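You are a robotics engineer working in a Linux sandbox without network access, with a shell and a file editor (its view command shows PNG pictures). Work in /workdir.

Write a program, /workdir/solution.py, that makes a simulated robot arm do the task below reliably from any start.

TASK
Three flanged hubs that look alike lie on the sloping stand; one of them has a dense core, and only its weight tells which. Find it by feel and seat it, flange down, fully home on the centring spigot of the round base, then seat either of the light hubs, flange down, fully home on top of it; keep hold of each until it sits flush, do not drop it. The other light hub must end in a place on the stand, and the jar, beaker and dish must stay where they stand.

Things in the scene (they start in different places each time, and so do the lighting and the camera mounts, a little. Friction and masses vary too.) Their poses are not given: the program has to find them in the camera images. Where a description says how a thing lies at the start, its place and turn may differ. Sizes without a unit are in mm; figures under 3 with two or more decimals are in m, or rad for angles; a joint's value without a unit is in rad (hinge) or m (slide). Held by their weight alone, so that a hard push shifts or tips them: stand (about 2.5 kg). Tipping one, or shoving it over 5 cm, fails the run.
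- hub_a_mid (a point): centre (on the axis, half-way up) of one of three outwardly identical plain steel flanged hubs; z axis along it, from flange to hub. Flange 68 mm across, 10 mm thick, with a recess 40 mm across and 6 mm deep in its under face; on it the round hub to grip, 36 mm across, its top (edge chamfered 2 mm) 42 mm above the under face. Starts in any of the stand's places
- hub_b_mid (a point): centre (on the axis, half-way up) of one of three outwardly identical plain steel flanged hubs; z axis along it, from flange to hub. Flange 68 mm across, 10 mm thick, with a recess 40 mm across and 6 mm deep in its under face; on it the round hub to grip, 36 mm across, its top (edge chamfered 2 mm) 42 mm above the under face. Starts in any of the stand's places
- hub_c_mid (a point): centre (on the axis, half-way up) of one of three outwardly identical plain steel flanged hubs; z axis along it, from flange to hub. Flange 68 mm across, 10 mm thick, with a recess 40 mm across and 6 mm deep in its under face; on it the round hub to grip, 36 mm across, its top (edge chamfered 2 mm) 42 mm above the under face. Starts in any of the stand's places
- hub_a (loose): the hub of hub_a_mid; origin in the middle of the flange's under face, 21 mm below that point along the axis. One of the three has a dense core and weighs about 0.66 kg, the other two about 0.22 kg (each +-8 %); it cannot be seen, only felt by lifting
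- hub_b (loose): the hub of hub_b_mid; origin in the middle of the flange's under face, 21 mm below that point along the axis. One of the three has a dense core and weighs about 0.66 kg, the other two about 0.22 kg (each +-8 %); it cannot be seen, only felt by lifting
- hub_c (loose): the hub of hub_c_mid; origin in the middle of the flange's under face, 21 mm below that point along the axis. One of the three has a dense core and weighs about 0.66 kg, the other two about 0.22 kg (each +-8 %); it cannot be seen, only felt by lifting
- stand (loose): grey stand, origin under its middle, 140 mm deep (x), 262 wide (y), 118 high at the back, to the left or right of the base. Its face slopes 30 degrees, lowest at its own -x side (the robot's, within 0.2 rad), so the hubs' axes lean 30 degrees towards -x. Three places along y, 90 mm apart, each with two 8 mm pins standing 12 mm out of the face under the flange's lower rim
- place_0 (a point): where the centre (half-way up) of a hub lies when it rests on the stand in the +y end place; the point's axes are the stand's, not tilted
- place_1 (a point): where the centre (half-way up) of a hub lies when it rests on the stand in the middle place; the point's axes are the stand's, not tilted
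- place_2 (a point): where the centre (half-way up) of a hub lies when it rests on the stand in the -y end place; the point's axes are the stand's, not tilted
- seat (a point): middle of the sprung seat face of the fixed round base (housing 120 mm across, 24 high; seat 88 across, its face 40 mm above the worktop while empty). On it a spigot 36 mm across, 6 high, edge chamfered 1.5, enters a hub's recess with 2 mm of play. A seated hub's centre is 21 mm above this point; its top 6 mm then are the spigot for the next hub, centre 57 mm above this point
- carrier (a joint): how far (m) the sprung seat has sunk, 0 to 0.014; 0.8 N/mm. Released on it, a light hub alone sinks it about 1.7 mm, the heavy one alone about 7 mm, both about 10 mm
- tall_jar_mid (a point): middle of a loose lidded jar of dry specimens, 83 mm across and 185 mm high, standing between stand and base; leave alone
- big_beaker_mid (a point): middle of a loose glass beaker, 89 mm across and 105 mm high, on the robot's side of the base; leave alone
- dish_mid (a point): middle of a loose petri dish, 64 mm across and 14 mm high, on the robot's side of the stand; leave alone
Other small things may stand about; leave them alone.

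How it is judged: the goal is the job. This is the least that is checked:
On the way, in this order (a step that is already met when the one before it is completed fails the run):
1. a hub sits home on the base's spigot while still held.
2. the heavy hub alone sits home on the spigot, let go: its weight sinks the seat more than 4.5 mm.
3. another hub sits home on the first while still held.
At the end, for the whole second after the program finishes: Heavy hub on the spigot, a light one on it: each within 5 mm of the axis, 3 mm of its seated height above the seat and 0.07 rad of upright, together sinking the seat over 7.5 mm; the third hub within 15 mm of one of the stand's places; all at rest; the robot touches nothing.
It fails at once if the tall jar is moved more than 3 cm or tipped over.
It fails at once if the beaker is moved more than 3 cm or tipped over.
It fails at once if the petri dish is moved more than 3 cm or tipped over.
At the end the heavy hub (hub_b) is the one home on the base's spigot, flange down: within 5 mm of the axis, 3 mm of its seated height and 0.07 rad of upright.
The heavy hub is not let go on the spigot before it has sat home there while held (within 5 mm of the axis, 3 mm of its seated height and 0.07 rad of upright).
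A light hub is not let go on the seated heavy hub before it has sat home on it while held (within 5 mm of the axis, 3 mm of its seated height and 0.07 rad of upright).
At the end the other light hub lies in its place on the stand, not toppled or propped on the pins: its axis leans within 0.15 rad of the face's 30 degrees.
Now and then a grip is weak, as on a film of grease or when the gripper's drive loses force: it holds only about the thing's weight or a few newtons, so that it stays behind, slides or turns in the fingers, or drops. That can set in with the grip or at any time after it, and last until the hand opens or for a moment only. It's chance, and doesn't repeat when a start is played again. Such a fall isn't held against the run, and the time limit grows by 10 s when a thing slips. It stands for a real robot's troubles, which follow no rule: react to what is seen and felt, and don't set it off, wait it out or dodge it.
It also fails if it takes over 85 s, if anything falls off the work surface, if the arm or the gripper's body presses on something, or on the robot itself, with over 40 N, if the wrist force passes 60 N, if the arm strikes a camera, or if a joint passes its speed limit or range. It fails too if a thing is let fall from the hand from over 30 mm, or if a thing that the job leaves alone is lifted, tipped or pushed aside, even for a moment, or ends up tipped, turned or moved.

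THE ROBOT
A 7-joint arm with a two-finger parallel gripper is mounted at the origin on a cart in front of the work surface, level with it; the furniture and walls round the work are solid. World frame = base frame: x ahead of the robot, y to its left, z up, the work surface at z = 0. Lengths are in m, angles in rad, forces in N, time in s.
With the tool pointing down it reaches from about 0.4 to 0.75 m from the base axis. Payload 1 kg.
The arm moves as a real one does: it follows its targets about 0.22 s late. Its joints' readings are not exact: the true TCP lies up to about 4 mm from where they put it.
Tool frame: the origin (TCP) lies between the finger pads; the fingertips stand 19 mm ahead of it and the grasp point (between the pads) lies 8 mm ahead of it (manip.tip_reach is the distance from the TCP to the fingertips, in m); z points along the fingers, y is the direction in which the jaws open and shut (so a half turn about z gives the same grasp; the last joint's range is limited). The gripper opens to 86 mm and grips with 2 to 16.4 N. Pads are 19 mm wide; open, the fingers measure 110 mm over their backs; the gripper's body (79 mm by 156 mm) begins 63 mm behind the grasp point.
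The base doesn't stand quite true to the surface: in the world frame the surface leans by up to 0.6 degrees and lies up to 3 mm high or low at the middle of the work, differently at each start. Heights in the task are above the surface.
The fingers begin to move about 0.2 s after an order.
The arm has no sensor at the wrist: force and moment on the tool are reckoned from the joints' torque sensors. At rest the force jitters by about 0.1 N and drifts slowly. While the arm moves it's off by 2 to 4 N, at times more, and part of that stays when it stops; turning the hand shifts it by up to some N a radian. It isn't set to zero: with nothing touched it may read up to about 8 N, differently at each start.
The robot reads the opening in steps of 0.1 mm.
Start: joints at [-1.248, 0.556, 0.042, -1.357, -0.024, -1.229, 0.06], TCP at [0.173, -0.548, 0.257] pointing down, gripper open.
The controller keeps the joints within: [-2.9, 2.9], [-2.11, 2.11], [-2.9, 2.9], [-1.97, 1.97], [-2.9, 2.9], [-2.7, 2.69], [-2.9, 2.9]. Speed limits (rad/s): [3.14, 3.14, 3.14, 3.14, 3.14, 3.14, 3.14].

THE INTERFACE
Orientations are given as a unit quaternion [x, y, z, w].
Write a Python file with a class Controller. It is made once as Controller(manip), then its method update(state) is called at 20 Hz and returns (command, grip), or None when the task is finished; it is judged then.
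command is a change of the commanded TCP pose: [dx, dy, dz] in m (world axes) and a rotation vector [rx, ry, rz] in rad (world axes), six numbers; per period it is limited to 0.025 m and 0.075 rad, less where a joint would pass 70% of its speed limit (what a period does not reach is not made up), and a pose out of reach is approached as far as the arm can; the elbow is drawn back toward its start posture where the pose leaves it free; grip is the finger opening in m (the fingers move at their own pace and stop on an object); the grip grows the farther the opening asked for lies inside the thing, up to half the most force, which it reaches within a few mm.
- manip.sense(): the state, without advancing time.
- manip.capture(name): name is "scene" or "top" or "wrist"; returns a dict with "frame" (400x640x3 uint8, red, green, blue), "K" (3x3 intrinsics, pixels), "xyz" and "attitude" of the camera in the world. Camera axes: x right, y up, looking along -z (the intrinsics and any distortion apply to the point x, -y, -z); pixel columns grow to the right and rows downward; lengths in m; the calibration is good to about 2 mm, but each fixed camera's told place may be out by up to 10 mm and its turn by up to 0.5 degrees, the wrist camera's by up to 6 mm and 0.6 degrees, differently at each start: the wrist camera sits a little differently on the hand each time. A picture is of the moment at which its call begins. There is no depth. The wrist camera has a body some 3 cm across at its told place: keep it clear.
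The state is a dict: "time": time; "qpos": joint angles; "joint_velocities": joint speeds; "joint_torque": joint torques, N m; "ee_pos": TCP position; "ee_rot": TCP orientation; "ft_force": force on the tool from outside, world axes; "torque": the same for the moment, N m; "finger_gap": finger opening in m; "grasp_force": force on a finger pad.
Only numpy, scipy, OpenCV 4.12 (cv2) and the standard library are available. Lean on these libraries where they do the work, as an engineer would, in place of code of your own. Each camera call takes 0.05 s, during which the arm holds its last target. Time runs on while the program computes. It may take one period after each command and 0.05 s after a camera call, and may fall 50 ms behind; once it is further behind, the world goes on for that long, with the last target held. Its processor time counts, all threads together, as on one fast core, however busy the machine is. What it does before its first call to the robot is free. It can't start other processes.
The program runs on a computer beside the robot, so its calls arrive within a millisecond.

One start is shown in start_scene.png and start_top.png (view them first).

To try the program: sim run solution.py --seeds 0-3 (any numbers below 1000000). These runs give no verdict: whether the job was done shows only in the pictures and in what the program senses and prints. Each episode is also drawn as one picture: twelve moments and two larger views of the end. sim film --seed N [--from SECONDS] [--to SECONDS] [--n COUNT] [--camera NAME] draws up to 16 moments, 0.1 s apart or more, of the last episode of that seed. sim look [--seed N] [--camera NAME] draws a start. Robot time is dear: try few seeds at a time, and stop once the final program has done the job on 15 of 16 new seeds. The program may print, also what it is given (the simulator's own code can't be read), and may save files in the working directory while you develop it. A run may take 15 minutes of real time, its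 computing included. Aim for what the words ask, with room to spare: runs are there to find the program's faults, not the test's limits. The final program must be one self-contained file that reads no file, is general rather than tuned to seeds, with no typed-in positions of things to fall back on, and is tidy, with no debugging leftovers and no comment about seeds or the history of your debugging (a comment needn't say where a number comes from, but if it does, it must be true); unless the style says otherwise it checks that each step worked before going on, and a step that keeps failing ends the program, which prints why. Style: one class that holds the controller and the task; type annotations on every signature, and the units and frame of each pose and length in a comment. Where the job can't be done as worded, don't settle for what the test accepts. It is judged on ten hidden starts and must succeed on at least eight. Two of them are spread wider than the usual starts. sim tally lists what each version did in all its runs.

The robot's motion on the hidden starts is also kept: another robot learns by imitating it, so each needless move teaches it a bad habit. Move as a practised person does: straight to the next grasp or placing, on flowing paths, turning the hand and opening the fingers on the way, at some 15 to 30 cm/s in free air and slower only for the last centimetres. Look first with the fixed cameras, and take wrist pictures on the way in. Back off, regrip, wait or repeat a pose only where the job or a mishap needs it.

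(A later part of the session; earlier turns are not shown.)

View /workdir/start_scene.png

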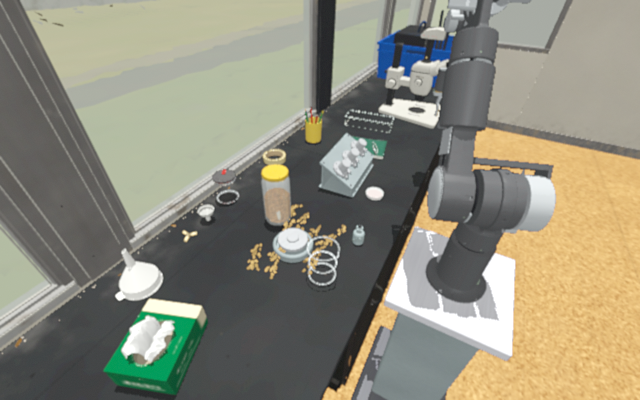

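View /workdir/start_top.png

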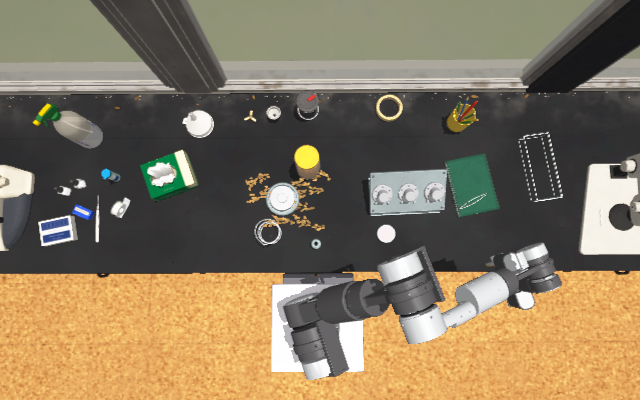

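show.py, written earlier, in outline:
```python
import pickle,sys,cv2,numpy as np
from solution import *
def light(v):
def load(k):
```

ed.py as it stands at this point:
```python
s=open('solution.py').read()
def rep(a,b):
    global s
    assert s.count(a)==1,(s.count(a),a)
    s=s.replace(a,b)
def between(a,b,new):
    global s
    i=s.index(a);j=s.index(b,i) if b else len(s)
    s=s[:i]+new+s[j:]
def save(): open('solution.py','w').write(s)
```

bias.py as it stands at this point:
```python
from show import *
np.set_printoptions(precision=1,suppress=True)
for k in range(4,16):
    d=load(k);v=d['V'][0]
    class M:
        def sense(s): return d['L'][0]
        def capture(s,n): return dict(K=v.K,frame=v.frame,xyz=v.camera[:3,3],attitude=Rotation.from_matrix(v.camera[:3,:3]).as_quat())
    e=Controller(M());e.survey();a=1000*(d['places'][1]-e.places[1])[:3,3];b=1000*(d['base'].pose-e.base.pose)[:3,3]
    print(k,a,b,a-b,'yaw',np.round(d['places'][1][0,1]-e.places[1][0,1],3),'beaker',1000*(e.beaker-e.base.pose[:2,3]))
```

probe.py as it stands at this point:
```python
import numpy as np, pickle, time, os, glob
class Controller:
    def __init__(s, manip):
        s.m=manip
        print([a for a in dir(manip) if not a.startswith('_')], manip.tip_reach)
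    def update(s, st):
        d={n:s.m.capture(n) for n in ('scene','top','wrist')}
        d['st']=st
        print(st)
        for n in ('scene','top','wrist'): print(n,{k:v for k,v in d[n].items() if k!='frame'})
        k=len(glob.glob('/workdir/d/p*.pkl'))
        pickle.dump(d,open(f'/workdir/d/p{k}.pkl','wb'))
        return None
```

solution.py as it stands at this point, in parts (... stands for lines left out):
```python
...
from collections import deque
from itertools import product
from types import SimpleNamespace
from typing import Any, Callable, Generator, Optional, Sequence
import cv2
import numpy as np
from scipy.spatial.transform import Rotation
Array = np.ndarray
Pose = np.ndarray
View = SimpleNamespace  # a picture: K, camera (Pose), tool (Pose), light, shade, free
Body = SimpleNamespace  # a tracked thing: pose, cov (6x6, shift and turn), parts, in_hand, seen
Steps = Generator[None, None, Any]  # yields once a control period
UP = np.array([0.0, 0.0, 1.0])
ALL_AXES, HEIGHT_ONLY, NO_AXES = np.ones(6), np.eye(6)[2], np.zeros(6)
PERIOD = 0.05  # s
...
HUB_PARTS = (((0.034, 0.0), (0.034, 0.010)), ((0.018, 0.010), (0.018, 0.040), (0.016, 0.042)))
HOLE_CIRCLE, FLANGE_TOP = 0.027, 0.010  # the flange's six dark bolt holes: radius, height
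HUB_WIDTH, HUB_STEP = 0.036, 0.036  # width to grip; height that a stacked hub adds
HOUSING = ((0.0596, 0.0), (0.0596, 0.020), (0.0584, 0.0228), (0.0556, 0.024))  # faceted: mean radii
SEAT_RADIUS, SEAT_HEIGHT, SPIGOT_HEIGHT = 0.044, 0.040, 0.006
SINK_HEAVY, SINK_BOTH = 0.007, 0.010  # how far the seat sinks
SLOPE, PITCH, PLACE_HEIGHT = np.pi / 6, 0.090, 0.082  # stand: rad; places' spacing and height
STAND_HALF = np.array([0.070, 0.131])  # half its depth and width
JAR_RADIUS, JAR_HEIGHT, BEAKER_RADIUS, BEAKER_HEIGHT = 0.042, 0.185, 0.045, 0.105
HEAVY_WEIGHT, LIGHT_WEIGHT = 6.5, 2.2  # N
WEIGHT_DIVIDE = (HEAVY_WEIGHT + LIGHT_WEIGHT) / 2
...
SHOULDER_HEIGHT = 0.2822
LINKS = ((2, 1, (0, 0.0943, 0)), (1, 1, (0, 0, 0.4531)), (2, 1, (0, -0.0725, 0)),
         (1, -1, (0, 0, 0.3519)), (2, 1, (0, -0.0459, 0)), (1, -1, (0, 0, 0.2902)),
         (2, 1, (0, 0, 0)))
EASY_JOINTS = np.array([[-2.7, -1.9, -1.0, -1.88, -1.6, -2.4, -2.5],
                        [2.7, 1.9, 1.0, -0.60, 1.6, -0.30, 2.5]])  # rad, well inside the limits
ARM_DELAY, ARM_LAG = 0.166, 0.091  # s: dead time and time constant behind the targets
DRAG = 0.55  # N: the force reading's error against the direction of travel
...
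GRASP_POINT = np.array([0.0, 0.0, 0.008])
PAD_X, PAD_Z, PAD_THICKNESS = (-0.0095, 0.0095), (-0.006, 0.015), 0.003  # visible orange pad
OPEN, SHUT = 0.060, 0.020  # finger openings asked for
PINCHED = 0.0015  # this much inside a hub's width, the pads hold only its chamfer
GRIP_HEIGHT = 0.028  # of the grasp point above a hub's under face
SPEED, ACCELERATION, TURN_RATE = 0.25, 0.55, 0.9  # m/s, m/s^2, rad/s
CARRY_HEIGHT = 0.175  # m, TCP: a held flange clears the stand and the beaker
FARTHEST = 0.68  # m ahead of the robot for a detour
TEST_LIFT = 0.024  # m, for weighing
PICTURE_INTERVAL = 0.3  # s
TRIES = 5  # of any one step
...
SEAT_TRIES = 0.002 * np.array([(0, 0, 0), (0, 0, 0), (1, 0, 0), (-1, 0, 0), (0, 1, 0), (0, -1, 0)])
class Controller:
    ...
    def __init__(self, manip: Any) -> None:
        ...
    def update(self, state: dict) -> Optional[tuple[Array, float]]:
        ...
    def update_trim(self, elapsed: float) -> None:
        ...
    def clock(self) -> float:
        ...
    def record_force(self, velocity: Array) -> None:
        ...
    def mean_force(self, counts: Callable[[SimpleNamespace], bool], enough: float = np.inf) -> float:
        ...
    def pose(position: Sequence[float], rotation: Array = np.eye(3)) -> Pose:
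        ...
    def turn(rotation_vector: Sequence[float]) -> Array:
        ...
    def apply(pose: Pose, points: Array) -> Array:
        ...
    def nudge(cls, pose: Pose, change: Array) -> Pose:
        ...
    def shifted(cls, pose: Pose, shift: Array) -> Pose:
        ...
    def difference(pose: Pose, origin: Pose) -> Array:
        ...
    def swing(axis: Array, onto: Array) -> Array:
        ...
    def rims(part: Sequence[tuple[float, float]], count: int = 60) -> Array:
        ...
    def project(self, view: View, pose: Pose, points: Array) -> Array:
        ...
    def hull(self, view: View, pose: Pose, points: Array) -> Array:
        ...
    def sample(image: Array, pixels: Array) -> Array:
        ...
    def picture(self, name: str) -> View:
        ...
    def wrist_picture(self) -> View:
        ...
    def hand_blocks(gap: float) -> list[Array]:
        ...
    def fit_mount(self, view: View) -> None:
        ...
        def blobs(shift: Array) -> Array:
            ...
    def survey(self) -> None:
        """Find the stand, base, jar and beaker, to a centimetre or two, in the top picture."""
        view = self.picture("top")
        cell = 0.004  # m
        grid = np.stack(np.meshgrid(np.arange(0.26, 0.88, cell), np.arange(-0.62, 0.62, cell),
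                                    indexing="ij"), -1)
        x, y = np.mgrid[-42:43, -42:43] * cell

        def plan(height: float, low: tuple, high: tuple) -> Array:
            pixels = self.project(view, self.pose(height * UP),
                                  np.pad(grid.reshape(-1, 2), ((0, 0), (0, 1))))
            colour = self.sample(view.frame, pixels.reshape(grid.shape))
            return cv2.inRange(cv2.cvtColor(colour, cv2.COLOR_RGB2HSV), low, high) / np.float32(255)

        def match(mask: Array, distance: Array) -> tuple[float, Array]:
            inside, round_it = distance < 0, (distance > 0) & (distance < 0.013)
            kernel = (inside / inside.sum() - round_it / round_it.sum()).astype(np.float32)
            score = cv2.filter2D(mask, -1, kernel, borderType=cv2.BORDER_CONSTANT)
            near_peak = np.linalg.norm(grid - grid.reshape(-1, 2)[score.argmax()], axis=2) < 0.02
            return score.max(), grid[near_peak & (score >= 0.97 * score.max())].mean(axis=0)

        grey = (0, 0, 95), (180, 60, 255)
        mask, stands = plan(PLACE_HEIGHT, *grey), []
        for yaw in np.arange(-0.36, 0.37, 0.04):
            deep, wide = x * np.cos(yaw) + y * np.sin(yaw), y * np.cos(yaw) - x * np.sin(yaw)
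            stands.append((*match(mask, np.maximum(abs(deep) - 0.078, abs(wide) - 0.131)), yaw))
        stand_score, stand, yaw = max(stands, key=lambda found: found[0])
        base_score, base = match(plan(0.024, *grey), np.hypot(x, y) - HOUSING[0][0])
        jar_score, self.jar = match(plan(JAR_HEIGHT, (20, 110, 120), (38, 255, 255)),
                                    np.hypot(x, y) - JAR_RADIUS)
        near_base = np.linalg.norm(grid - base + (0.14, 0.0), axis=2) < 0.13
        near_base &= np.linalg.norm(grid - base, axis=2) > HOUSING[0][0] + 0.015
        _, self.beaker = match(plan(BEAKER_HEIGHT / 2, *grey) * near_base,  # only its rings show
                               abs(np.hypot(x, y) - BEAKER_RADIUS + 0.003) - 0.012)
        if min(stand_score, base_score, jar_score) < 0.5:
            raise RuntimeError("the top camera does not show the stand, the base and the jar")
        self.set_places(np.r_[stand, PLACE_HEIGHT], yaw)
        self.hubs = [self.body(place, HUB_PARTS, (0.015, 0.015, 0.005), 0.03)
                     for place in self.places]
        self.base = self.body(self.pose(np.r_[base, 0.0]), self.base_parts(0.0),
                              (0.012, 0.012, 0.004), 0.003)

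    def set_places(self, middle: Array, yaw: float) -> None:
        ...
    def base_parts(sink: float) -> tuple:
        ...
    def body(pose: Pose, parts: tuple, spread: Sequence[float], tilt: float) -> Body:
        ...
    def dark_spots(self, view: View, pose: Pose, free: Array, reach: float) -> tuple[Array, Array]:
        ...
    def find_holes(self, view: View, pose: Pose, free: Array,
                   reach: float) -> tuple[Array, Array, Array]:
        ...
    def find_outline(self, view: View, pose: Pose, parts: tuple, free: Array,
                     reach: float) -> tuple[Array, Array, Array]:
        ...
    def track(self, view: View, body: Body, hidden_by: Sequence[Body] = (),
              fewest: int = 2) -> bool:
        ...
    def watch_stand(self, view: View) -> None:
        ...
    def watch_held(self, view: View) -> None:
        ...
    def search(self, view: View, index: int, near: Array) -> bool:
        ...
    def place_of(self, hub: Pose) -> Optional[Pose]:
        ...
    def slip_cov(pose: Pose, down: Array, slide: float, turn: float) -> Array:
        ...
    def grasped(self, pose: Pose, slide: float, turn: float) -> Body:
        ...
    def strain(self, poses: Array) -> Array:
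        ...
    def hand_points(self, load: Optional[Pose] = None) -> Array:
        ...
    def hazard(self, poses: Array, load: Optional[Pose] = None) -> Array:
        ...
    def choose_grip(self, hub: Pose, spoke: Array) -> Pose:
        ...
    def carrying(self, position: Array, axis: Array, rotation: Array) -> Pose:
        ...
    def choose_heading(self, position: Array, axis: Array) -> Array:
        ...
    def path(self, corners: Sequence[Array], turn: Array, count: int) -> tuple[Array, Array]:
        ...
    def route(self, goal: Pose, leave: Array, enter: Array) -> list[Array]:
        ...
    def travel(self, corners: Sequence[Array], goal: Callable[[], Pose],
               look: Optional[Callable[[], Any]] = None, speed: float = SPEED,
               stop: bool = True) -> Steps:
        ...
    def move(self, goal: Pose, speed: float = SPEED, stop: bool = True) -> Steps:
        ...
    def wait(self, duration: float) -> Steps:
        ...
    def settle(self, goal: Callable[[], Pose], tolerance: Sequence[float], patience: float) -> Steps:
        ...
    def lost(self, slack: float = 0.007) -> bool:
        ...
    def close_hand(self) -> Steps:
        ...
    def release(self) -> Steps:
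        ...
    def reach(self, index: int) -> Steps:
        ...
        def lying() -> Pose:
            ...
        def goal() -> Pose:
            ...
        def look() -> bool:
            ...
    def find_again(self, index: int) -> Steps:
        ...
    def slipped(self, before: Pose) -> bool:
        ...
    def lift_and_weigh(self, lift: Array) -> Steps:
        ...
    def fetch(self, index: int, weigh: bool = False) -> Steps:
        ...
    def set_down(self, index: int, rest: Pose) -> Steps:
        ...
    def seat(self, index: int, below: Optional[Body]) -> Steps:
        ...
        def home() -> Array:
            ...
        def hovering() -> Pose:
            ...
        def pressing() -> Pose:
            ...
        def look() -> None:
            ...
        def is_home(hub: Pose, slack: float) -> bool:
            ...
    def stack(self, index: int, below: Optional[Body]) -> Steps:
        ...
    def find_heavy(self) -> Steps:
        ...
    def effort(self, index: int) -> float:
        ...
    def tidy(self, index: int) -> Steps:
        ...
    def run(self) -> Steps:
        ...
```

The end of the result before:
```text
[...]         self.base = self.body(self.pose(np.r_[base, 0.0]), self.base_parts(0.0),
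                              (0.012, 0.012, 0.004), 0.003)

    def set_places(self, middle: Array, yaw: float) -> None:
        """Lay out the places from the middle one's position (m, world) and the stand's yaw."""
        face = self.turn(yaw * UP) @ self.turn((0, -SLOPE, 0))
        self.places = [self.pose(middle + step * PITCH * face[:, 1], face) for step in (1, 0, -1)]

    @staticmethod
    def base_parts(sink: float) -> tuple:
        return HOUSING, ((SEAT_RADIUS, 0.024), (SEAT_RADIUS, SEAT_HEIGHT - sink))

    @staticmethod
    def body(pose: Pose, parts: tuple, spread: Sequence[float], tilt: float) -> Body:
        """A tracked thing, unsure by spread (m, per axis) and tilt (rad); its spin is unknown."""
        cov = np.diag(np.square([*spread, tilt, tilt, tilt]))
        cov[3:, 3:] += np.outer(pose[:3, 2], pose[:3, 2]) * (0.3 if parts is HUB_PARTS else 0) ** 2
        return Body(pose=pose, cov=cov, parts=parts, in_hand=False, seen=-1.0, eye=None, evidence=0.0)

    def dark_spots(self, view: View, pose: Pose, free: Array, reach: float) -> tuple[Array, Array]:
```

```bash
cd /workdir; cat > sv.py <<'E'
from show import *
import solution
fr=[]
for k in range(4): fr.append((k,pickle.load(open(f'd/p{k}.pkl','rb'))['top']))
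for k in range(4,25):
    v=load(k)['V'][0];fr.append((k,dict(K=v.K,frame=v.frame,xyz=v.camera[:3,3],attitude=Rotation.from_matrix(v.camera[:3,:3]).as_quat())))
st=pickle.load(open('d/p0.pkl','rb'))['st'];f2=cv2.filter2D;rec=[]
def spy(*a,**k): r=f2(*a,**k);rec.append(r);return r
cv2.filter2D=spy
def second(s):
    i,j=np.unravel_index(s.argmax(),s.shape);t=s.copy();t[max(i-12,0):i+12,max(j-12,0):j+12]=0;return '%.2f/%.2f'%(s.max(),t.max())
for k,c in fr:
    o=[]
    for g in (1,.65,1.4,(1.1,1,.88),(.88,1,1.1)):
        class M:
            def sense(s): return st
            def capture(s,n): return dict(c,frame=(c['frame']*np.array(g,float)).clip(0,255).astype('u1'))
        e=Controller(M());rec.clear()
        try: e.survey();r=np.r_[e.places[1][:2,3],e.base.pose[:2,3],e.jar]
        except RuntimeError: r=np.zeros(6)
        if g==1: r0=r;o+=['stand %.2f'%max(x.max() for x in rec[:-3]),'base',second(rec[-3]),'jar',second(rec[-2]),'bench',np.median(c['frame'][130:250,200:450].max(2))]
        else: o.append('%.0f'%(1000*abs(r-r0).max()))
    print(k,*o)
E
python3 sv.py; wc -l solution.py; grep -n "    def " solution.py | awk '{print $3}' | cut -d'(' -f1 | sort | uniq -d; sed -n '/def find_outline/,/# ---.* task/p' solution.py
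```

```text
0 stand 0.87 base 0.88/0.83 jar 0.98/0.47 bench 59.0 4 634 0 580
1 stand 0.85 base 0.92/0.55 jar 0.96/0.40 bench 57.0 4 2 2 630
2 stand 0.75 base 0.89/0.83 jar 0.94/0.44 bench 63.0 5 2 2 586
3 stand 0.73 base 0.88/0.58 jar 0.93/0.41 bench 59.0 2 2 1 654
4 stand 0.87 base 0.90/0.82 jar 0.93/0.31 bench 61.0 0 2 1 560
5 stand 0.93 base 0.93/0.83 jar 0.97/0.24 bench 63.0 2 3 0 0
6 stand 0.82 base 0.86/0.84 jar 0.95/0.37 bench 73.0 2 569 687 569
7 stand 0.71 base 0.91/0.57 jar 0.94/0.26 bench 59.0 3 1 1 656
8 stand 0.83 base 0.92/0.85 jar 0.93/0.36 bench 61.0 1 2 2 2
9 stand 0.90 base 0.90/0.83 jar 0.98/0.34 bench 58.0 2 2 0 620
10 stand 0.86 base 0.94/0.60 jar 0.95/0.45 bench 64.0 0 4 2 552
11 stand 0.81 base 0.90/0.82 jar 0.94/0.42 bench 56.0 6 714 2 618
12 stand 0.76 base 0.88/0.84 jar 0.93/0.28 bench 59.0 2 188 2 570
13 stand 0.75 base 0.86/0.83 jar 0.95/0.40 bench 65.0 2 3 0 640
14 stand 0.91 base 0.90/0.83 jar 0.94/0.42 bench 55.0 1 242 2 688
15 stand 0.88 base 0.90/0.85 jar 0.93/0.26 bench 74.0 2 856 2 554
16 stand 0.90 base 0.90/0.83 jar 0.95/0.27 bench 59.0 2 2 2 568
17 stand 0.84 base 0.92/0.57 jar 0.95/0.38 bench 68.0 4 4 2 2
18 stand 0.88 base 0.90/0.83 jar 0.92/0.42 bench 60.0 3 264 2 594
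19 stand 0.70 base 0.91/0.83 jar 0.96/0.28 bench 62.0 3 4 2 640
20 stand 0.84 base 0.90/0.81 jar 0.97/0.45 bench 55.0 4 6 2 576
21 stand 0.86 base 0.89/0.83 jar 0.96/0.25 bench 64.0 4 4 2 680
22 stand 0.89 base 0.88/0.83 jar 0.94/0.37 bench 60.0 1 1 2 474
23 stand 0.80 base 0.89/0.58 jar 0.93/0.46 bench 56.0 4 2 2 2
24 stand 0.93 base 0.90/0.84 jar 0.95/0.23 bench 69.0 1 572 2 572
1058 solution.py
look
    def find_outline(self, view: View, pose: Pose, parts: tuple, free: Array,
                     reach: float) -> tuple[Array, Array, Array]:
        """Where a light thing's outline meets the dark bench, within reach (px) of the expected.

        Returns points on its rims (m, its frame), the pixels found for them and the normals there.
        """
        clouds = [self.rims(part) for part in parts]
        hulls = [self.hull(view, pose, cloud) for cloud in clouds]
        points, normals = [], []
        for cloud, hull in zip(clouds, hulls):
            pixels = self.project(view, pose, cloud)
            rim = cv2.convexHull(pixels.astype(np.float32), returnPoints=False)[:, 0]
            along = pixels[np.roll(rim, -1)] - pixels[np.roll(rim, 1)]
            outer = [all(other is hull or cv2.pointPolygonTest(other, pixel, True) < -2
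                         for other in hulls) for pixel in pixels[rim]]
            points.append(cloud[rim][outer])
            normals.append((along[:, ::-1] * (1, -1))[outer])
        points, normals = np.vstack(points), np.vstack(normals)
        if not len(points):
            return points, normals, normals
        normals /= np.linalg.norm(normals, axis=1, keepdims=True) + 1e-9
        pixels = self.project(view, pose, points)
        steps = np.arange(-reach - 3, reach + 8.1, 0.5)
        lines = pixels[:, None] + steps[:, None] * normals[:, None]
        light = self.sample(view.light, lines)
        visible = self.sample(free, lines) > 250
        inner, outer, beyond = light[:, :-19], light[:, 6:-13], light[:, 9:-10]
        bench = np.minimum(1.3 * np.maximum(light[:, 19:], 30) + 10,
                           2.5 * np.percentile(view.light[::8, ::8], 30) + 25)
        edge = (np.maximum(outer, beyond) < bench) & visible[:, :-19] & visible[:, 9:-10]
        contrast = np.log((inner + 8) / (outer + 8)) * edge
        rows, at = np.arange(len(points)), contrast.argmax(axis=1)
        keep = contrast[rows, at] > 0.45
        window = np.clip(at[:, None] + np.arange(-2, 8), 0, len(steps) - 2)
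        fall = np.clip(light[rows[:, None], window] - light[rows[:, None], window + 1], 0, None) ** 2
        offset = (fall * (steps[window] + 0.25)).sum(axis=1) / (fall.sum(axis=1) + 1e-9)
        return points[keep], (pixels + offset[:, None] * normals)[keep], normals[keep]

    def track(self, view: View, body: Body, hidden_by: Sequence[Body] = (),
              fewest: int = 2) -> bool:
        """Update a thing's pose from its outline and, for a hub, at least the fewest holes.

        This is a robust iterated Kalman step. Returns whether the thing was found.
        """
        parent = view.tool if body.in_hand else np.eye(4)
        free = view.free.copy()
        for other in hidden_by:
            for part in other.parts:
                hull = self.hull(view, view.tool @ other.pose if other.in_hand else other.pose,
                                 self.rims(part, 16) * (1.1, 1.1, 1)).astype(np.int32)
                cv2.fillConvexPoly(free, hull, 0)
        cov = body.cov.copy()
        eye = view.camera[:3, 3]
        if body.eye is not None and not body.in_hand:  # the arm's own errors change as it moves
            cov[:3, :3] += np.eye(3) * (0.02 * np.linalg.norm(eye - body.eye) + 0.0001) ** 2
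        distance = np.linalg.norm((parent @ body.pose)[:3, 3] - eye)
        reach = min(0.003 + 2.5 * np.sqrt(cov[:3, :3].diagonal().max()), 0.035)
        holes, hole_pixels, hole_noise = np.zeros((0, 3)), np.zeros((0, 2)), np.zeros(0)
        if body.parts is HUB_PARTS:
            holes, hole_pixels, hole_noise = self.find_holes(view, parent @ body.pose, free, reach)
            if len(holes) < fewest:
                return False
            widths = (0.0, 3.0)  # px to search for the outline: the holes alone come first
        else:
            widths = (max(round(reach / distance * view.K[0, 0]), 4), 5.0, 3.0)
        prior, pose = np.linalg.inv(cov), body.pose
        for width in widths:
            points, pixels = np.tile(holes, (2, 1)), np.tile(hole_pixels, (2, 1))
            normals, noise = np.repeat(np.eye(2), len(holes), axis=0), np.tile(hole_noise, 2)
            if width:
                outline = self.find_outline(view, parent @ pose, body.parts, free, width)
                points, pixels, normals = map(np.vstack, zip((points, pixels, normals), outline))
                noise = np.r_[noise, np.full(len(outline[0]), 1.2)]
            if len(points) < 4:
                return False
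            for share in (1.0, 0.5, 0.25, 0.12):
                tolerance = 0.7 + share * (width + 2) if width else 2 * noise + 300 * share ** 4  # px
                now = self.project(view, parent @ pose, points)
                slopes = np.transpose([
                    ((self.project(view, parent @ self.nudge(pose, 1e-5 * axis), points) - now)
                     * normals).sum(axis=1) / 1e-5 for axis in np.eye(6)])
                miss = ((pixels - now) * normals).sum(axis=1)
                weight = 1 / (noise * (1 + (miss / tolerance) ** 2)) ** 2
                information = prior + slopes.T * weight @ slopes
                pull = slopes.T @ (weight * miss) - prior @ self.difference(pose, body.pose)
                pose = self.nudge(pose, np.linalg.solve(information, pull))
        good_holes = (np.hypot(*miss[:2 * len(holes)].reshape(2, -1)) < 1.2 + hole_noise).sum()
        good_edges = normals[2 * len(holes):][abs(miss[2 * len(holes):]) < 1.2]
        if len(holes):
            if good_holes < max(fewest, len(holes) - 1):
                return False
        elif len(good_edges) < 14 or np.linalg.norm(good_edges.mean(axis=0)) > 0.85:
            return False
        change = self.difference(pose, body.pose)
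        body.pose, body.cov, body.seen, body.eye = pose, np.linalg.inv(information), view.time, eye
        body.evidence = good_holes + len(good_edges) / 12 - change @ prior @ change / 10
        return True

    def watch_stand(self, view: View) -> None:
        """Track the hubs that lie on the stand; until one is moved, fit the places to them."""
        seen = [index for index in self.on_stand
                if self.track(view, self.hubs[index], fewest=2 if self.stand_seen else 4)]
        if not seen or not self.untouched:
            return
        centres = np.array([self.hubs[index].pose[:3, 3] for index in seen])
        steps = PITCH * (1 - np.array(seen))
        along = np.polyfit(steps, centres, 1)[0] if len(seen) > 1 else self.places[1][:3, 1].copy()
        if abs(np.linalg.norm(along) - 1) > 0.05:
            return
        self.stand_seen = True
        along[2] = 0.0
        before = self.places[1]
        self.set_places((centres - np.outer(steps, along)).mean(axis=0),
                        np.arctan2(-along[0], along[1]))
        moved = (self.places[1] - before)[:2, 3]  # the top camera's error, which the others share
        self.jar, self.beaker = self.jar + moved, self.beaker + moved
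        self.base.pose[:2, 3] += moved
        for index, place in enumerate(self.places):
            if self.hubs[index].seen < 0:
                self.hubs[index] = self.body(place, HUB_PARTS, (0.006, 0.006, 0.004), 0.03)

    def watch_held(self, view: View) -> None:
        """Track the hub in the hand, and find it again if it has slid or turned between the pads."""
        held, down = self.held, -view.tool[2, :3]
        held.cov += self.slip_cov(held.pose, down, 0.0002, 0.005)
        best = SimpleNamespace(**vars(held))
        score = best.evidence + 1.0 if self.track(view, best) else 0.0  # most likely it has not moved
        if score < 2.0:
            for slide, angle in product((0.0, 0.008, 0.016, 0.024), (0.0, 0.25, -0.25, 0.5, -0.5)):
                about_pads = self.pose(GRASP_POINT + slide * down, self.turn((0, angle, 0)))
                guess = self.grasped(about_pads @ self.pose(-GRASP_POINT) @ held.pose, 0.004, 0.12)
                if self.track(view, guess) and guess.evidence - abs(angle) > max(score, 2.2):
                    best, score = guess, guess.evidence - abs(angle)
        self.held = best

    def search(self, view: View, index: int, near: Array) -> bool:
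        """Look for a fallen hub standing flange down on the stand, base or bench near a point (m)."""
        others = [hub for hub in self.hubs if hub is not self.hubs[index]]
        for other in others:  # their holes must not be taken for this one's
            self.track(view, other)
            for hole in self.rims([(HOLE_CIRCLE, FLANGE_TOP)], 6):
                patch = self.hull(view, other.pose, hole + self.rims([(0.004, 0.0)], 8))
                cv2.fillConvexPoly(view.free, patch.astype(np.int32), 0)
        seat = self.base.pose[:3, 3] + (SEAT_HEIGHT - SINK_HEAVY / 2) * UP
        perches = [*self.places, self.pose(seat), self.pose(seat + (HUB_STEP - SINK_HEAVY) * UP)]
        steps = np.array(list(product(np.arange(-0.2, 0.21, 0.04), repeat=2)))
        # (pose, its spread in m, its tilt in rad, the evidence needed): less where a hub belongs
        guesses = [(perch, 0.004, 0.04, 2.4) for perch in perches]
        guesses += [(perch @ self.pose(0.004 * UP, self.turn((*tilt, 0))), 0.011, 0.15, 3.7)
                    for perch in perches for tilt in ((0, 0), (0.3, 0), (-0.3, 0), (0, 0.3), (0, -0.3))]
        guesses += [(self.places[1] @ self.pose(np.r_[step, 0.0]), 0.011, 0.03, 3.7)
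                    for step in steps if np.all(abs(step) < STAND_HALF)]
        guesses += [(self.pose(np.r_[near[:2] + step, 0.0]), 0.011, 0.03, 5.5) for step in steps]
        found = []
        for pose, spread, tilt, needed in guesses:
            guess = self.body(pose, HUB_PARTS, (spread, spread, spread / 2), tilt)
            if (np.linalg.norm(pose[:2, 3] - near[:2]) < 0.25
                    and self.track(view, guess, fewest=3) and guess.evidence > needed
                    and all(np.linalg.norm((guess.pose - other.pose)[:2, 3]) > 0.05
                            or (guess.pose - other.pose)[2, 3] > 0.025 for other in others)):
                found.append(guess)
                if guess.evidence > 6:
                    break
        if found:
            self.hubs[index] = max(found, key=lambda hub: hub.evidence)
        return bool(found)

    def place_of(self, hub: Pose) -> Optional[Pose]:
        """The place of the stand in which a hub lies flat, if any."""
        for place in self.places:
            if np.linalg.norm((hub - place)[:3, 3]) < 0.010 and hub[:3, 2] @ place[:3, 2] > np.cos(0.13):
                return place
        return None

    @staticmethod
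    def slip_cov(pose: Pose, down: Array, slide: float, turn: float) -> Array:
        """Covariance of a held hub's pose from sliding (m) and turning (rad) between the pads.

        The pose and the direction down are in the tool frame.
        """
        jaws = np.array([0.0, 1.0, 0.0])
        ways = np.array([np.r_[down * (1, 0, 1), 0, 0, 0] * slide,
                         np.r_[np.cross(jaws, pose[:3, 3] - GRASP_POINT), jaws] * turn,
                         np.r_[0, 0, 0, pose[:3, 2]] * turn / 2])
        return ways.T @ ways + np.diag(np.square([slide / 3, slide / 5, slide / 3] + [turn / 8] * 3))

    def grasped(self, pose: Pose, slide: float, turn: float) -> Body:
        """A held hub at a pose in the tool frame, which may have slid (m) and turned (rad)."""
        hub = self.body(pose, HUB_PARTS, (0.0007, 0.001, 0.0007), 0.008)
        hub.cov += self.slip_cov(pose, -self.tool[2, :3], slide, turn)
        hub.in_hand = True
        return hub

    # ----------------------------------------------------------------- planning

    def strain(self, poses: Array) -> Array:
        """By how much (rad) each tool pose takes the arm, elbow up, out of its easy range."""
        count = len(poses)
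        joints = np.tile([0.0, 0.7, 0.0, -1.4, 0.0, -0.9, 0.0], (count, 1))
        joints[:, 0] = np.arctan2(poses[:, 1, 3], poses[:, 0, 3])
        heading = np.arctan2(poses[:, 1, 0], poses[:, 0, 0])
        joints[:, 6] = (joints[:, 0] - heading + np.pi) % (2 * np.pi) - np.pi
        for _ in range(7):
            rotation, position = np.eye(3)[None], np.tile(SHOULDER_HEIGHT * UP, (count, 1))
            axes, origins = [], []
            for angle, (axis, sign, offset) in zip(joints.T, LINKS):
                rotation = rotation @ Rotation.from_rotvec(
                    np.outer(sign * angle, np.eye(3)[axis])).as_matrix()
                axes.append(sign * rotation[:, :, axis])
                origins.append(position)
                position = position + rotation @ np.array(offset, float)
            jacobian = np.concatenate([np.cross(axes, position - origins), axes], 2).transpose(1, 2, 0)
            jacobian[:, :, 2] = 0.0
            tool = rotation * (-1, -1, 1)
            error = np.c_[poses[:, :3, 3] - position,
                          np.cross(tool, poses[:, :3, :3], axis=1).sum(axis=2) / 2]
            damped = jacobian @ jacobian.transpose(0, 2, 1) + 1e-4 * np.eye(6)
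            step = jacobian.transpose(0, 2, 1) @ np.linalg.solve(damped, error[..., None])
            joints += np.clip(step[..., 0], -0.5, 0.5)
        beyond = np.maximum(EASY_JOINTS[0] - joints, joints - EASY_JOINTS[1]).clip(0)
        return beyond.max(axis=1) + 10 * np.linalg.norm(error[:, :3], axis=1)

    def hand_points(self, load: Optional[Pose] = None) -> Array:
        """Points (m, tool frame) over the hand, its camera and a hub held at the pose load."""
        body = product((-0.04, 0, 0.04), np.linspace(-0.078, 0.078, 7), (-0.055, -0.085, -0.12))
        fingers = [*product((-0.01, 0.01), (-0.038, 0.038), (0.019, -0.005)),
                   *product((-0.012, 0.012), (-0.05, 0.05), (-0.03,))]
        camera = product((0.05, 0.085), (-0.03, 0.0, 0.035), (-0.11, -0.14))
        points = np.array([*body, *fingers, *camera])
        if load is None:
            return points
        return np.vstack([points, self.apply(load, self.rims(HUB_PARTS[0][:1], 12))])

    def hazard(self, poses: Array, load: Optional[Pose] = None) -> Array:
        """Cost of each tool pose: zero when it is in easy reach and clear of everything."""
        points = self.hand_points(load) @ poses[:, :3, :3].transpose(0, 2, 1) + poses[:, None, :3, 3]
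        lack = np.zeros(points.shape[:2])  # m of clearance
        for centre, radius, height, margin in (
                (self.jar, JAR_RADIUS + (0.0 if self.stand_seen else 0.015), JAR_HEIGHT, 0.025),
                (self.beaker, BEAKER_RADIUS, BEAKER_HEIGHT, 0.02),
                (self.base.pose[:2, 3], HOUSING[0][0], SEAT_HEIGHT - 0.01, 0.005)):
            beside = np.linalg.norm(points[..., :2] - centre, axis=2) - radius
            above = points[..., 2] - height
            gap = np.hypot(beside.clip(0), above.clip(0)) + np.maximum(beside, above).clip(None, 0)
            lack = np.maximum(lack, margin - gap)
        face = self.places[1]
        local, (sin, cos) = points - face[:3, 3], face[:2, 1] * (-1, 1)
        beside = (abs(local[..., :2] @ [[cos, -sin], [sin, cos]]) - STAND_HALF).max(axis=2)
        lack = np.maximum(lack, np.minimum(0.015 - beside, -local @ face[:3, 2]))
        lack = np.maximum(lack, -points[..., 2])
        return 200 * lack.max(axis=1) + 12 * self.strain(poses)

    def choose_grip(self, hub: Pose, spoke: Array) -> Pose:
        """The tool's pose in the hub's frame for gripping it; spoke points to a bolt hole (world).

        The jaws close square to the hub's axis. The hand may lean about the jaws' axis, which
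        brings the wrist within the elbow's range and the hand's body away from the jar.
        """
        options = np.array(list(product(np.radians(np.arange(-100, 101, 10)),
                                        np.radians(np.arange(0, 41, 5)))))
        turns = Rotation.from_euler("ZYX", np.c_[options, np.full(len(options), np.pi)]).as_matrix()
        grips = np.array([self.pose(GRIP_HEIGHT * UP - turn @ GRASP_POINT, turn) for turn in turns])
        poses = hub @ grips
        cost = np.maximum(self.hazard(poses), self.hazard(poses @ self.pose(-0.05 * UP)))
        cost += 0.25 * options[:, 0] ** 2 + 1.5 * options[:, 1] ** 2
        points = self.hand_points() @ poses[:, :3, :3].transpose(0, 2, 1) + poses[:, None, :3, 3]
        for other in self.hubs:
            if np.linalg.norm((other.pose - hub)[:3, 3]) > 0.055:
                apart = np.linalg.norm(points - self.apply(other.pose, 0.02 * UP), axis=2).min(axis=1)
                cost += 200 * (0.038 - apart).clip(0)
        hole = np.arctan2(spoke @ hub[:3, 1], spoke @ hub[:3, 0])
        cost += 0.15 * (np.cos(6 * (options[:, 0] - hole)) < -0.8)  # the fingers would hide two holes
        return grips[cost.argmin()]

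    def carrying(self, position: Array, axis: Array, rotation: Array) -> Pose:
        """The tool pose nearest a rotation that has the held hub at a position, along an axis."""
        rotation = self.swing(rotation @ self.held.pose[:3, 2], axis) @ rotation
        return self.pose(position - rotation @ self.held.pose[:3, 3], rotation)

    def choose_heading(self, position: Array, axis: Array) -> Array:
        """The tool's rotation for putting the held hub at a position (m, world), along an axis."""
        aligned = self.carrying(position, axis, self.tool[:3, :3])[:3, :3]
        yaws = np.radians(np.arange(-120, 121, 10))
        poses = np.array([self.carrying(position, axis, self.turn(yaw * axis) @ aligned)
                          for yaw in yaws])
        raised = np.array([self.shifted(pose, 0.1 * UP) for pose in poses])
        cost = np.maximum(self.hazard(poses), self.hazard(raised)) + 0.25 * yaws ** 2
        return poses[cost.argmin(), :3, :3]

    def path(self, corners: Sequence[Array], turn: Array, count: int) -> tuple[Array, Array]:
        """A way from the reference pose through rounded corners (m, world), turning (rad) on the way.

        Returns evenly spaced poses, and for each its share of the turn.
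        """
        corners = np.array([self.reference[:3, 3], *corners])
        legs = np.linalg.norm(np.diff(corners, axis=0), axis=1) + 1e-9
        shares = np.full(len(legs), 0.5)
        shares[[0, -1]] = 0.65
        t = np.linspace(0, 1, 16)[:, None]
        curve = [corners[:1]]
        for i in range(1, len(legs)):
            enter = (corners[i - 1] - corners[i]) * min(shares[i - 1], 0.07 / legs[i - 1])
            leave = (corners[i + 1] - corners[i]) * min(shares[i], 0.07 / legs[i])
            curve.append(corners[i] + (1 - t) ** 2 * enter + t ** 2 * leave)
        curve = np.vstack([*curve, corners[-1:]])
        length = np.r_[0, np.cumsum(np.linalg.norm(np.diff(curve, axis=0), axis=1) + 1e-9)]
        at = np.linspace(0, length[-1], count)
        first, last = (0.5 * legs[0], length[-1] - 0.7 * legs[-1]) if len(legs) > 2 else (0, at[-1])
        share = np.clip((at - first) / (last - first), 0, 1)
        share = share ** 2 * (3 - 2 * share)
        poses = np.tile(np.eye(4), (count, 1, 1))
        poses[:, :3, 3] = np.transpose([np.interp(at, length, column) for column in curve.T])
        poses[:, :3, :3] = (Rotation.from_rotvec(np.outer(share, turn)).as_matrix()
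                            @ self.reference[:3, :3])
        return poses, share

    def route(self, goal: Pose, leave: Array, enter: Array) -> list[Array]:
        """Corners (m, world) of the shortest easy way to a goal, past the jar or over it.

        It starts along the direction leave and arrives from the direction enter.
        """
        start, end = self.reference[:3, 3], goal[:3, 3]
        ways = []
        for height in CARRY_HEIGHT + np.array([0.0, 0.025, 0.055, 0.075, 0.09]):
            out = start + leave * max((height - start[2]) / leave[2], 0.0)
            into = end + enter * max((height - end[2]) / enter[2], 0.06)
            first = [out] if start[2] < height - 0.01 else [start + 0.01 * (into - start)]
            ways.append([*first, into])
            if (start[1] - self.jar[1]) * (end[1] - self.jar[1]) < 0:
                ways += [[*first, np.array([self.jar[0] + aside, self.jar[1], height]), into]
                         for aside in (-0.14, -0.115, -0.09, -0.045, 0.0, 0.09, 0.115)
                         if aside <= 0 or self.jar[0] + aside < FARTHEST]
        turn = self.difference(goal, self.reference)[3:]
        poses = np.array([self.path([*way, end], turn, 20)[0] for way in ways])
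        hazard = self.hazard(poses.reshape(-1, 4, 4), self.held and self.held.pose).reshape(len(ways), -1)
        length = np.linalg.norm(np.diff(poses[..., :3, 3], axis=1), axis=2).sum(axis=1)
        return ways[np.argmin(length + hazard.max(axis=1) + hazard.mean(axis=1))]

    # ------------------------------------------------------------------- motion

    def travel(self, corners: Sequence[Array], goal: Callable[[], Pose],
               look: Optional[Callable[[], Any]] = None, speed: float = SPEED,
               stop: bool = True) -> Steps:
        """Move through corners (m, world) to a goal that the pictures taken by look keep refining.

        The last centimetres are slow, unless the next move takes over without a stop.
        Returns False as soon as look does, or a held hub is lost.
        """
        planned = goal()
        turn = self.difference(planned, self.reference)[3:]
        poses, share = self.path([*corners, planned[:3, 3]], turn, 120)
        steps = np.diff(poses[:, :3, 3], axis=0)
        stride = max(np.linalg.norm(steps, axis=1).mean(), 1e-6)
        left = stride * np.arange(len(poses))[::-1]
        bend = np.r_[0, np.linalg.norm(np.diff(steps, axis=0), axis=1), 0] / stride ** 2
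        limit = np.minimum.reduce([
            np.full(len(poses), speed), np.sqrt(1.5 * ACCELERATION / (bend + 1e-6)),
            TURN_RATE * stride / (np.linalg.norm(turn) * np.gradient(share) + 1e-9)])
        if stop:
            limit = np.minimum(limit, 0.035 + 2.5 * left) * (left > 0)
        limit[0] = max(self.velocity @ steps[0] / stride, 0.0)
        self.velocity = np.zeros(3)
        apart = abs(left[:, None] - left)
        speeds = np.sqrt((limit ** 2 + 2 * ACCELERATION * apart).min(axis=1))
        times = np.r_[0, np.cumsum(2 * stride / (speeds[1:] + speeds[:-1]))]
        time, clock, correction = 0.0, self.clock() - PERIOD, np.zeros(6)
        while time < times[-1]:
            due = self.last_picture + PICTURE_INTERVAL - PERIOD / 2 if look else np.inf
            if self.state["time"] > due:
                if look() is False:
                    return False
                due = np.inf
            if self.lost():
                return False
            now = self.clock()
            now += PERIOD / 2 * (now + PERIOD > due)  # lead a little into the next picture's pause
            elapsed = min(now - clock, 2 * PERIOD)
            time, clock = time + elapsed, now
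            index = min(np.searchsorted(times, time), len(times) - 1)
            before = np.clip((times[index] - time) / (times[index] - times[index - 1]), 0, 1)
            pose = self.nudge(poses[index], before * self.difference(poses[index - 1], poses[index]))
            correction += (self.difference(goal(), planned) - correction) * min(elapsed / 0.2, 1)
            self.reference = self.nudge(pose, correction * min(2 * time / times[-1], 1))
            yield
        self.velocity = speeds[-1] * steps[-1] / stride
        return True

    def move(self, goal: Pose, speed: float = SPEED, stop: bool = True) -> Steps:
        yield from self.travel([], lambda: goal, None, speed, stop)

    def wait(self, duration: float) -> Steps:
        end, self.velocity = self.state["time"] + duration, np.zeros(3)
        while self.state["time"] < end - 1e-3:
            yield

    def settle(self, goal: Callable[[], Pose], tolerance: Sequence[float], patience: float) -> Steps:
        """Stay on a goal until the tool is within a tolerance (m, per world axis) of it."""
        end = self.state["time"] + patience
        scale = np.r_[tolerance, 0.04, 0.04, 0.1]  # m and rad
        while (self.state["time"] < end and not self.lost()
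               and np.linalg.norm(self.difference(goal(), self.tool) / scale) > 1):
            self.reference = self.nudge(self.reference, 0.5 * self.difference(goal(), self.reference))
            yield

    def lost(self, slack: float = 0.007) -> bool:
        """Whether the fingers have shut by more than slack (m) past the hub that they should hold."""
        return self.held is not None and self.state["finger_gap"] < HUB_WIDTH - slack

    def close_hand(self) -> Steps:
        """Shut the fingers; return whether they have stopped on a hub."""
        self.opening = SHUT
        end, gap = self.state["time"] + 1.2, np.inf
        while self.state["time"] < end and not (self.state["grasp_force"] > 0.5
                                                and gap - self.state["finger_gap"] < 0.0003):
            gap = self.state["finger_gap"]
            self.trimming = ALL_AXES if gap > HUB_WIDTH + 0.006 else NO_AXES
            yield
        self.trimming = ALL_AXES
        return abs(self.state["finger_gap"] - HUB_WIDTH) < 0.005

    def release(self) -> Steps:
        """Open the fingers and wait until they are off the hub."""
        self.held, self.opening, self.trimming = None, OPEN, NO_AXES
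        end = self.state["time"] + 1.5
        while self.state["finger_gap"] < HUB_WIDTH + 0.006:
            if self.state["time"] > end:
                raise RuntimeError("the fingers do not open")
            yield
        self.trimming = ALL_AXES

    # --------------------------------------------------------------------- task
```

```bash
cd /workdir; python3 - <<'E'
from ed import *
between("        def plan(height","        mask, stands",'''        def plan(height: float) -> Array:
            """The picture, as hue, saturation and value, drawn on a level plane at a height (m)."""
            pixels = self.project(view, self.pose(height * UP),
                                  np.pad(grid.reshape(-1, 2), ((0, 0), (0, 1))))
            return cv2.cvtColor(self.sample(view.frame, pixels.reshape(grid.shape)), cv2.COLOR_RGB2HSV)

        def grey(height: float) -> Array:
            _, saturation, value = cv2.split(plan(height))
            return (saturation < 85) & (value > 1.65 * np.percentile(value, 35))

        def fill(mask: Array, shape: Array) -> Array:
            """How much of a shape the mask covers, with the shape centred on each cell."""
            return cv2.filter2D(mask.astype(np.float32), -1, (shape / shape.sum()).astype(np.float32),
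                                borderType=cv2.BORDER_CONSTANT)

        def match(mask: Array, distance: Array) -> tuple[float, Array]:
            """Score and place (m, world) of the best fit of a shape, given by its signed distance."""
            score = np.minimum(fill(mask, distance < 0), fill(mask, abs(distance + 0.005) < 0.004))
            score -= fill(mask, abs(distance - 0.009) < 0.006) + (np.linalg.norm(grid, axis=2) > 0.82)
            near_peak = np.linalg.norm(grid - grid.reshape(-1, 2)[score.argmax()], axis=2) < 0.02
            self.scores.append(score)
            return score.max(), grid[near_peak & (score >= score.max() - 0.02)].mean(axis=0)

''')
rep("plan(PLACE_HEIGHT, *grey), []","grey(PLACE_HEIGHT), []")
between("        base_score, base =","        if min(stand_score",'''        base_score, base = match(grey(0.024), np.hypot(x, y) - HOUSING[0][0])
        yellow_lid = cv2.inRange(plan(JAR_HEIGHT), (20, 110, 110), (38, 255, 255)) > 0
        jar_score, self.jar = match(yellow_lid, np.hypot(x, y) - JAR_RADIUS)
        from_base = np.linalg.norm(grid - base, axis=2)
        before_base = (grid[..., 0] < base[0]) & (from_base > 0.075) & (from_base < 0.22)
        rings = fill(grey(BEAKER_HEIGHT / 2) & before_base,  # only the glass's rims show
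                     abs(np.hypot(x, y) - BEAKER_RADIUS + 0.003) < 0.009)
        self.beaker = grid.reshape(-1, 2)[rings.argmax()]
''')
rep("abs(deep) - 0.078","abs(deep) - 0.076")
save()
s=open('sv.py').read()
s=s.replace("cv2.filter2D=spy","Controller.scores=rec").replace("rec[:-3]","rec[:-2]").replace("second(rec[-2])","second(rec[-1])").replace("second(rec[-3])","second(rec[-2])").replace("'bench',np.median(c['frame'][130:250,200:450].max(2))","(1000*(e.beaker-e.base.pose[:2,3])).round()")
open('sv.py','w').write(s)
E
python3 sv.py; python3 bias.py
```

```text
0 stand 0.88 base 0.98/0.39 jar 0.99/0.21 [-132.   26.] 0 2 0 0
1 stand 0.82 base 0.99/0.37 jar 0.97/0.38 [-130.   -8.] 0 2 0 2
2 stand 0.78 base 0.98/0.36 jar 0.96/0.15 [-126.   60.] 2 2 2 2
3 stand 0.77 base 0.98/0.40 jar 0.93/0.17 [-122.   52.] 0 0 2 2
4 stand 0.89 base 0.99/0.37 jar 0.91/0.24 [-120.   70.] 0 2 2 2
5 stand 0.90 base 0.98/0.39 jar 0.97/0.11 [-124.   84.] 0 0 0 0
6 stand 0.85 base 0.99/0.38 jar 0.97/0.16 [-136.   48.] 0 2 0 0
7 stand 0.70 base 1.00/0.37 jar 0.95/0.15 [-140.   20.] 1 0 2 0
8 stand 0.82 base 1.00/0.39 jar 0.96/0.17 [-136.   -4.] 2 1 2 3
9 stand 0.90 base 0.98/0.37 jar 0.99/0.15 [-128.  -26.] 0 0 0 0
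10 stand 0.84 base 1.00/0.39 jar 0.95/0.26 [-136.  -20.] 0 0 0 0
11 stand 0.81 base 0.99/0.39 jar 0.92/0.38 [-126.   56.] 0 0 2 0
12 stand 0.77 base 0.98/0.39 jar 0.93/0.16 [-120.   70.] 2 2 2 2
13 stand 0.80 base 1.00/0.38 jar 0.96/0.15 [-132.   60.] 0 0 2 0
14 stand 0.92 base 0.97/0.40 jar 0.94/0.28 [-146.   22.] 0 2 2 0
15 stand 0.85 base 0.98/0.37 jar 0.93/0.17 [-136.   16.] 2 2 2 2
16 stand 0.92 base 0.98/0.37 jar 0.96/0.15 [-128.  -34.] 2 0 2 0
17 stand 0.87 base 0.99/0.41 jar 0.96/0.40 [-136.  -42.] 0 0 0 2
18 stand 0.89 base 1.00/0.42 jar 0.89/0.28 [-136.    4.] 2 2 0 2
19 stand 0.72 base 1.00/0.38 jar 0.96/0.16 [-136.   48.] 0 2 2 2
20 stand 0.89 base 0.98/0.38 jar 0.98/0.17 [-124.  -56.] 0 2 2 0
21 stand 0.88 base 0.99/0.35 jar 0.96/0.11 [-126.   36.] 2 0 2 0
22 stand 0.90 base 0.98/0.39 jar 0.96/0.16 [-128.  -18.] 0 0 0 0
23 stand 0.81 base 0.99/0.42 jar 0.93/0.19 [-128.   -8.] 0 0 0 0
24 stand 0.96 base 0.98/0.39 jar 0.97/0.11 [-140.   -6.] 0 572 0 0
Traceback (most recent call last):
  File "/workdir/bias.py", line 8, in <module>
    e=Controller(M());e.survey();a=1000*(d['places'][1]-e.places[1])[:3,3];b=1000*(d['base'].pose-e.base.pose)[:3,3]
                      ~~~~~~~~^^
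  File "/workdir/solution.py", line 313, in survey
    stands.append((*match(mask, np.maximum(abs(deep) - 0.076, abs(wide) - 0.131)), yaw))
                    ~~~~~^^^^^^^^^^^^^^^^^^^^^^^^^^^^^^^^^^^^^^^^^^^^^^^^^^^^^^^^
  File "/workdir/solution.py", line 307, in match
    self.scores.append(score)
    ^^^^^^^^^^^
AttributeError: 'Controller' object has no attribute 'scores'
```

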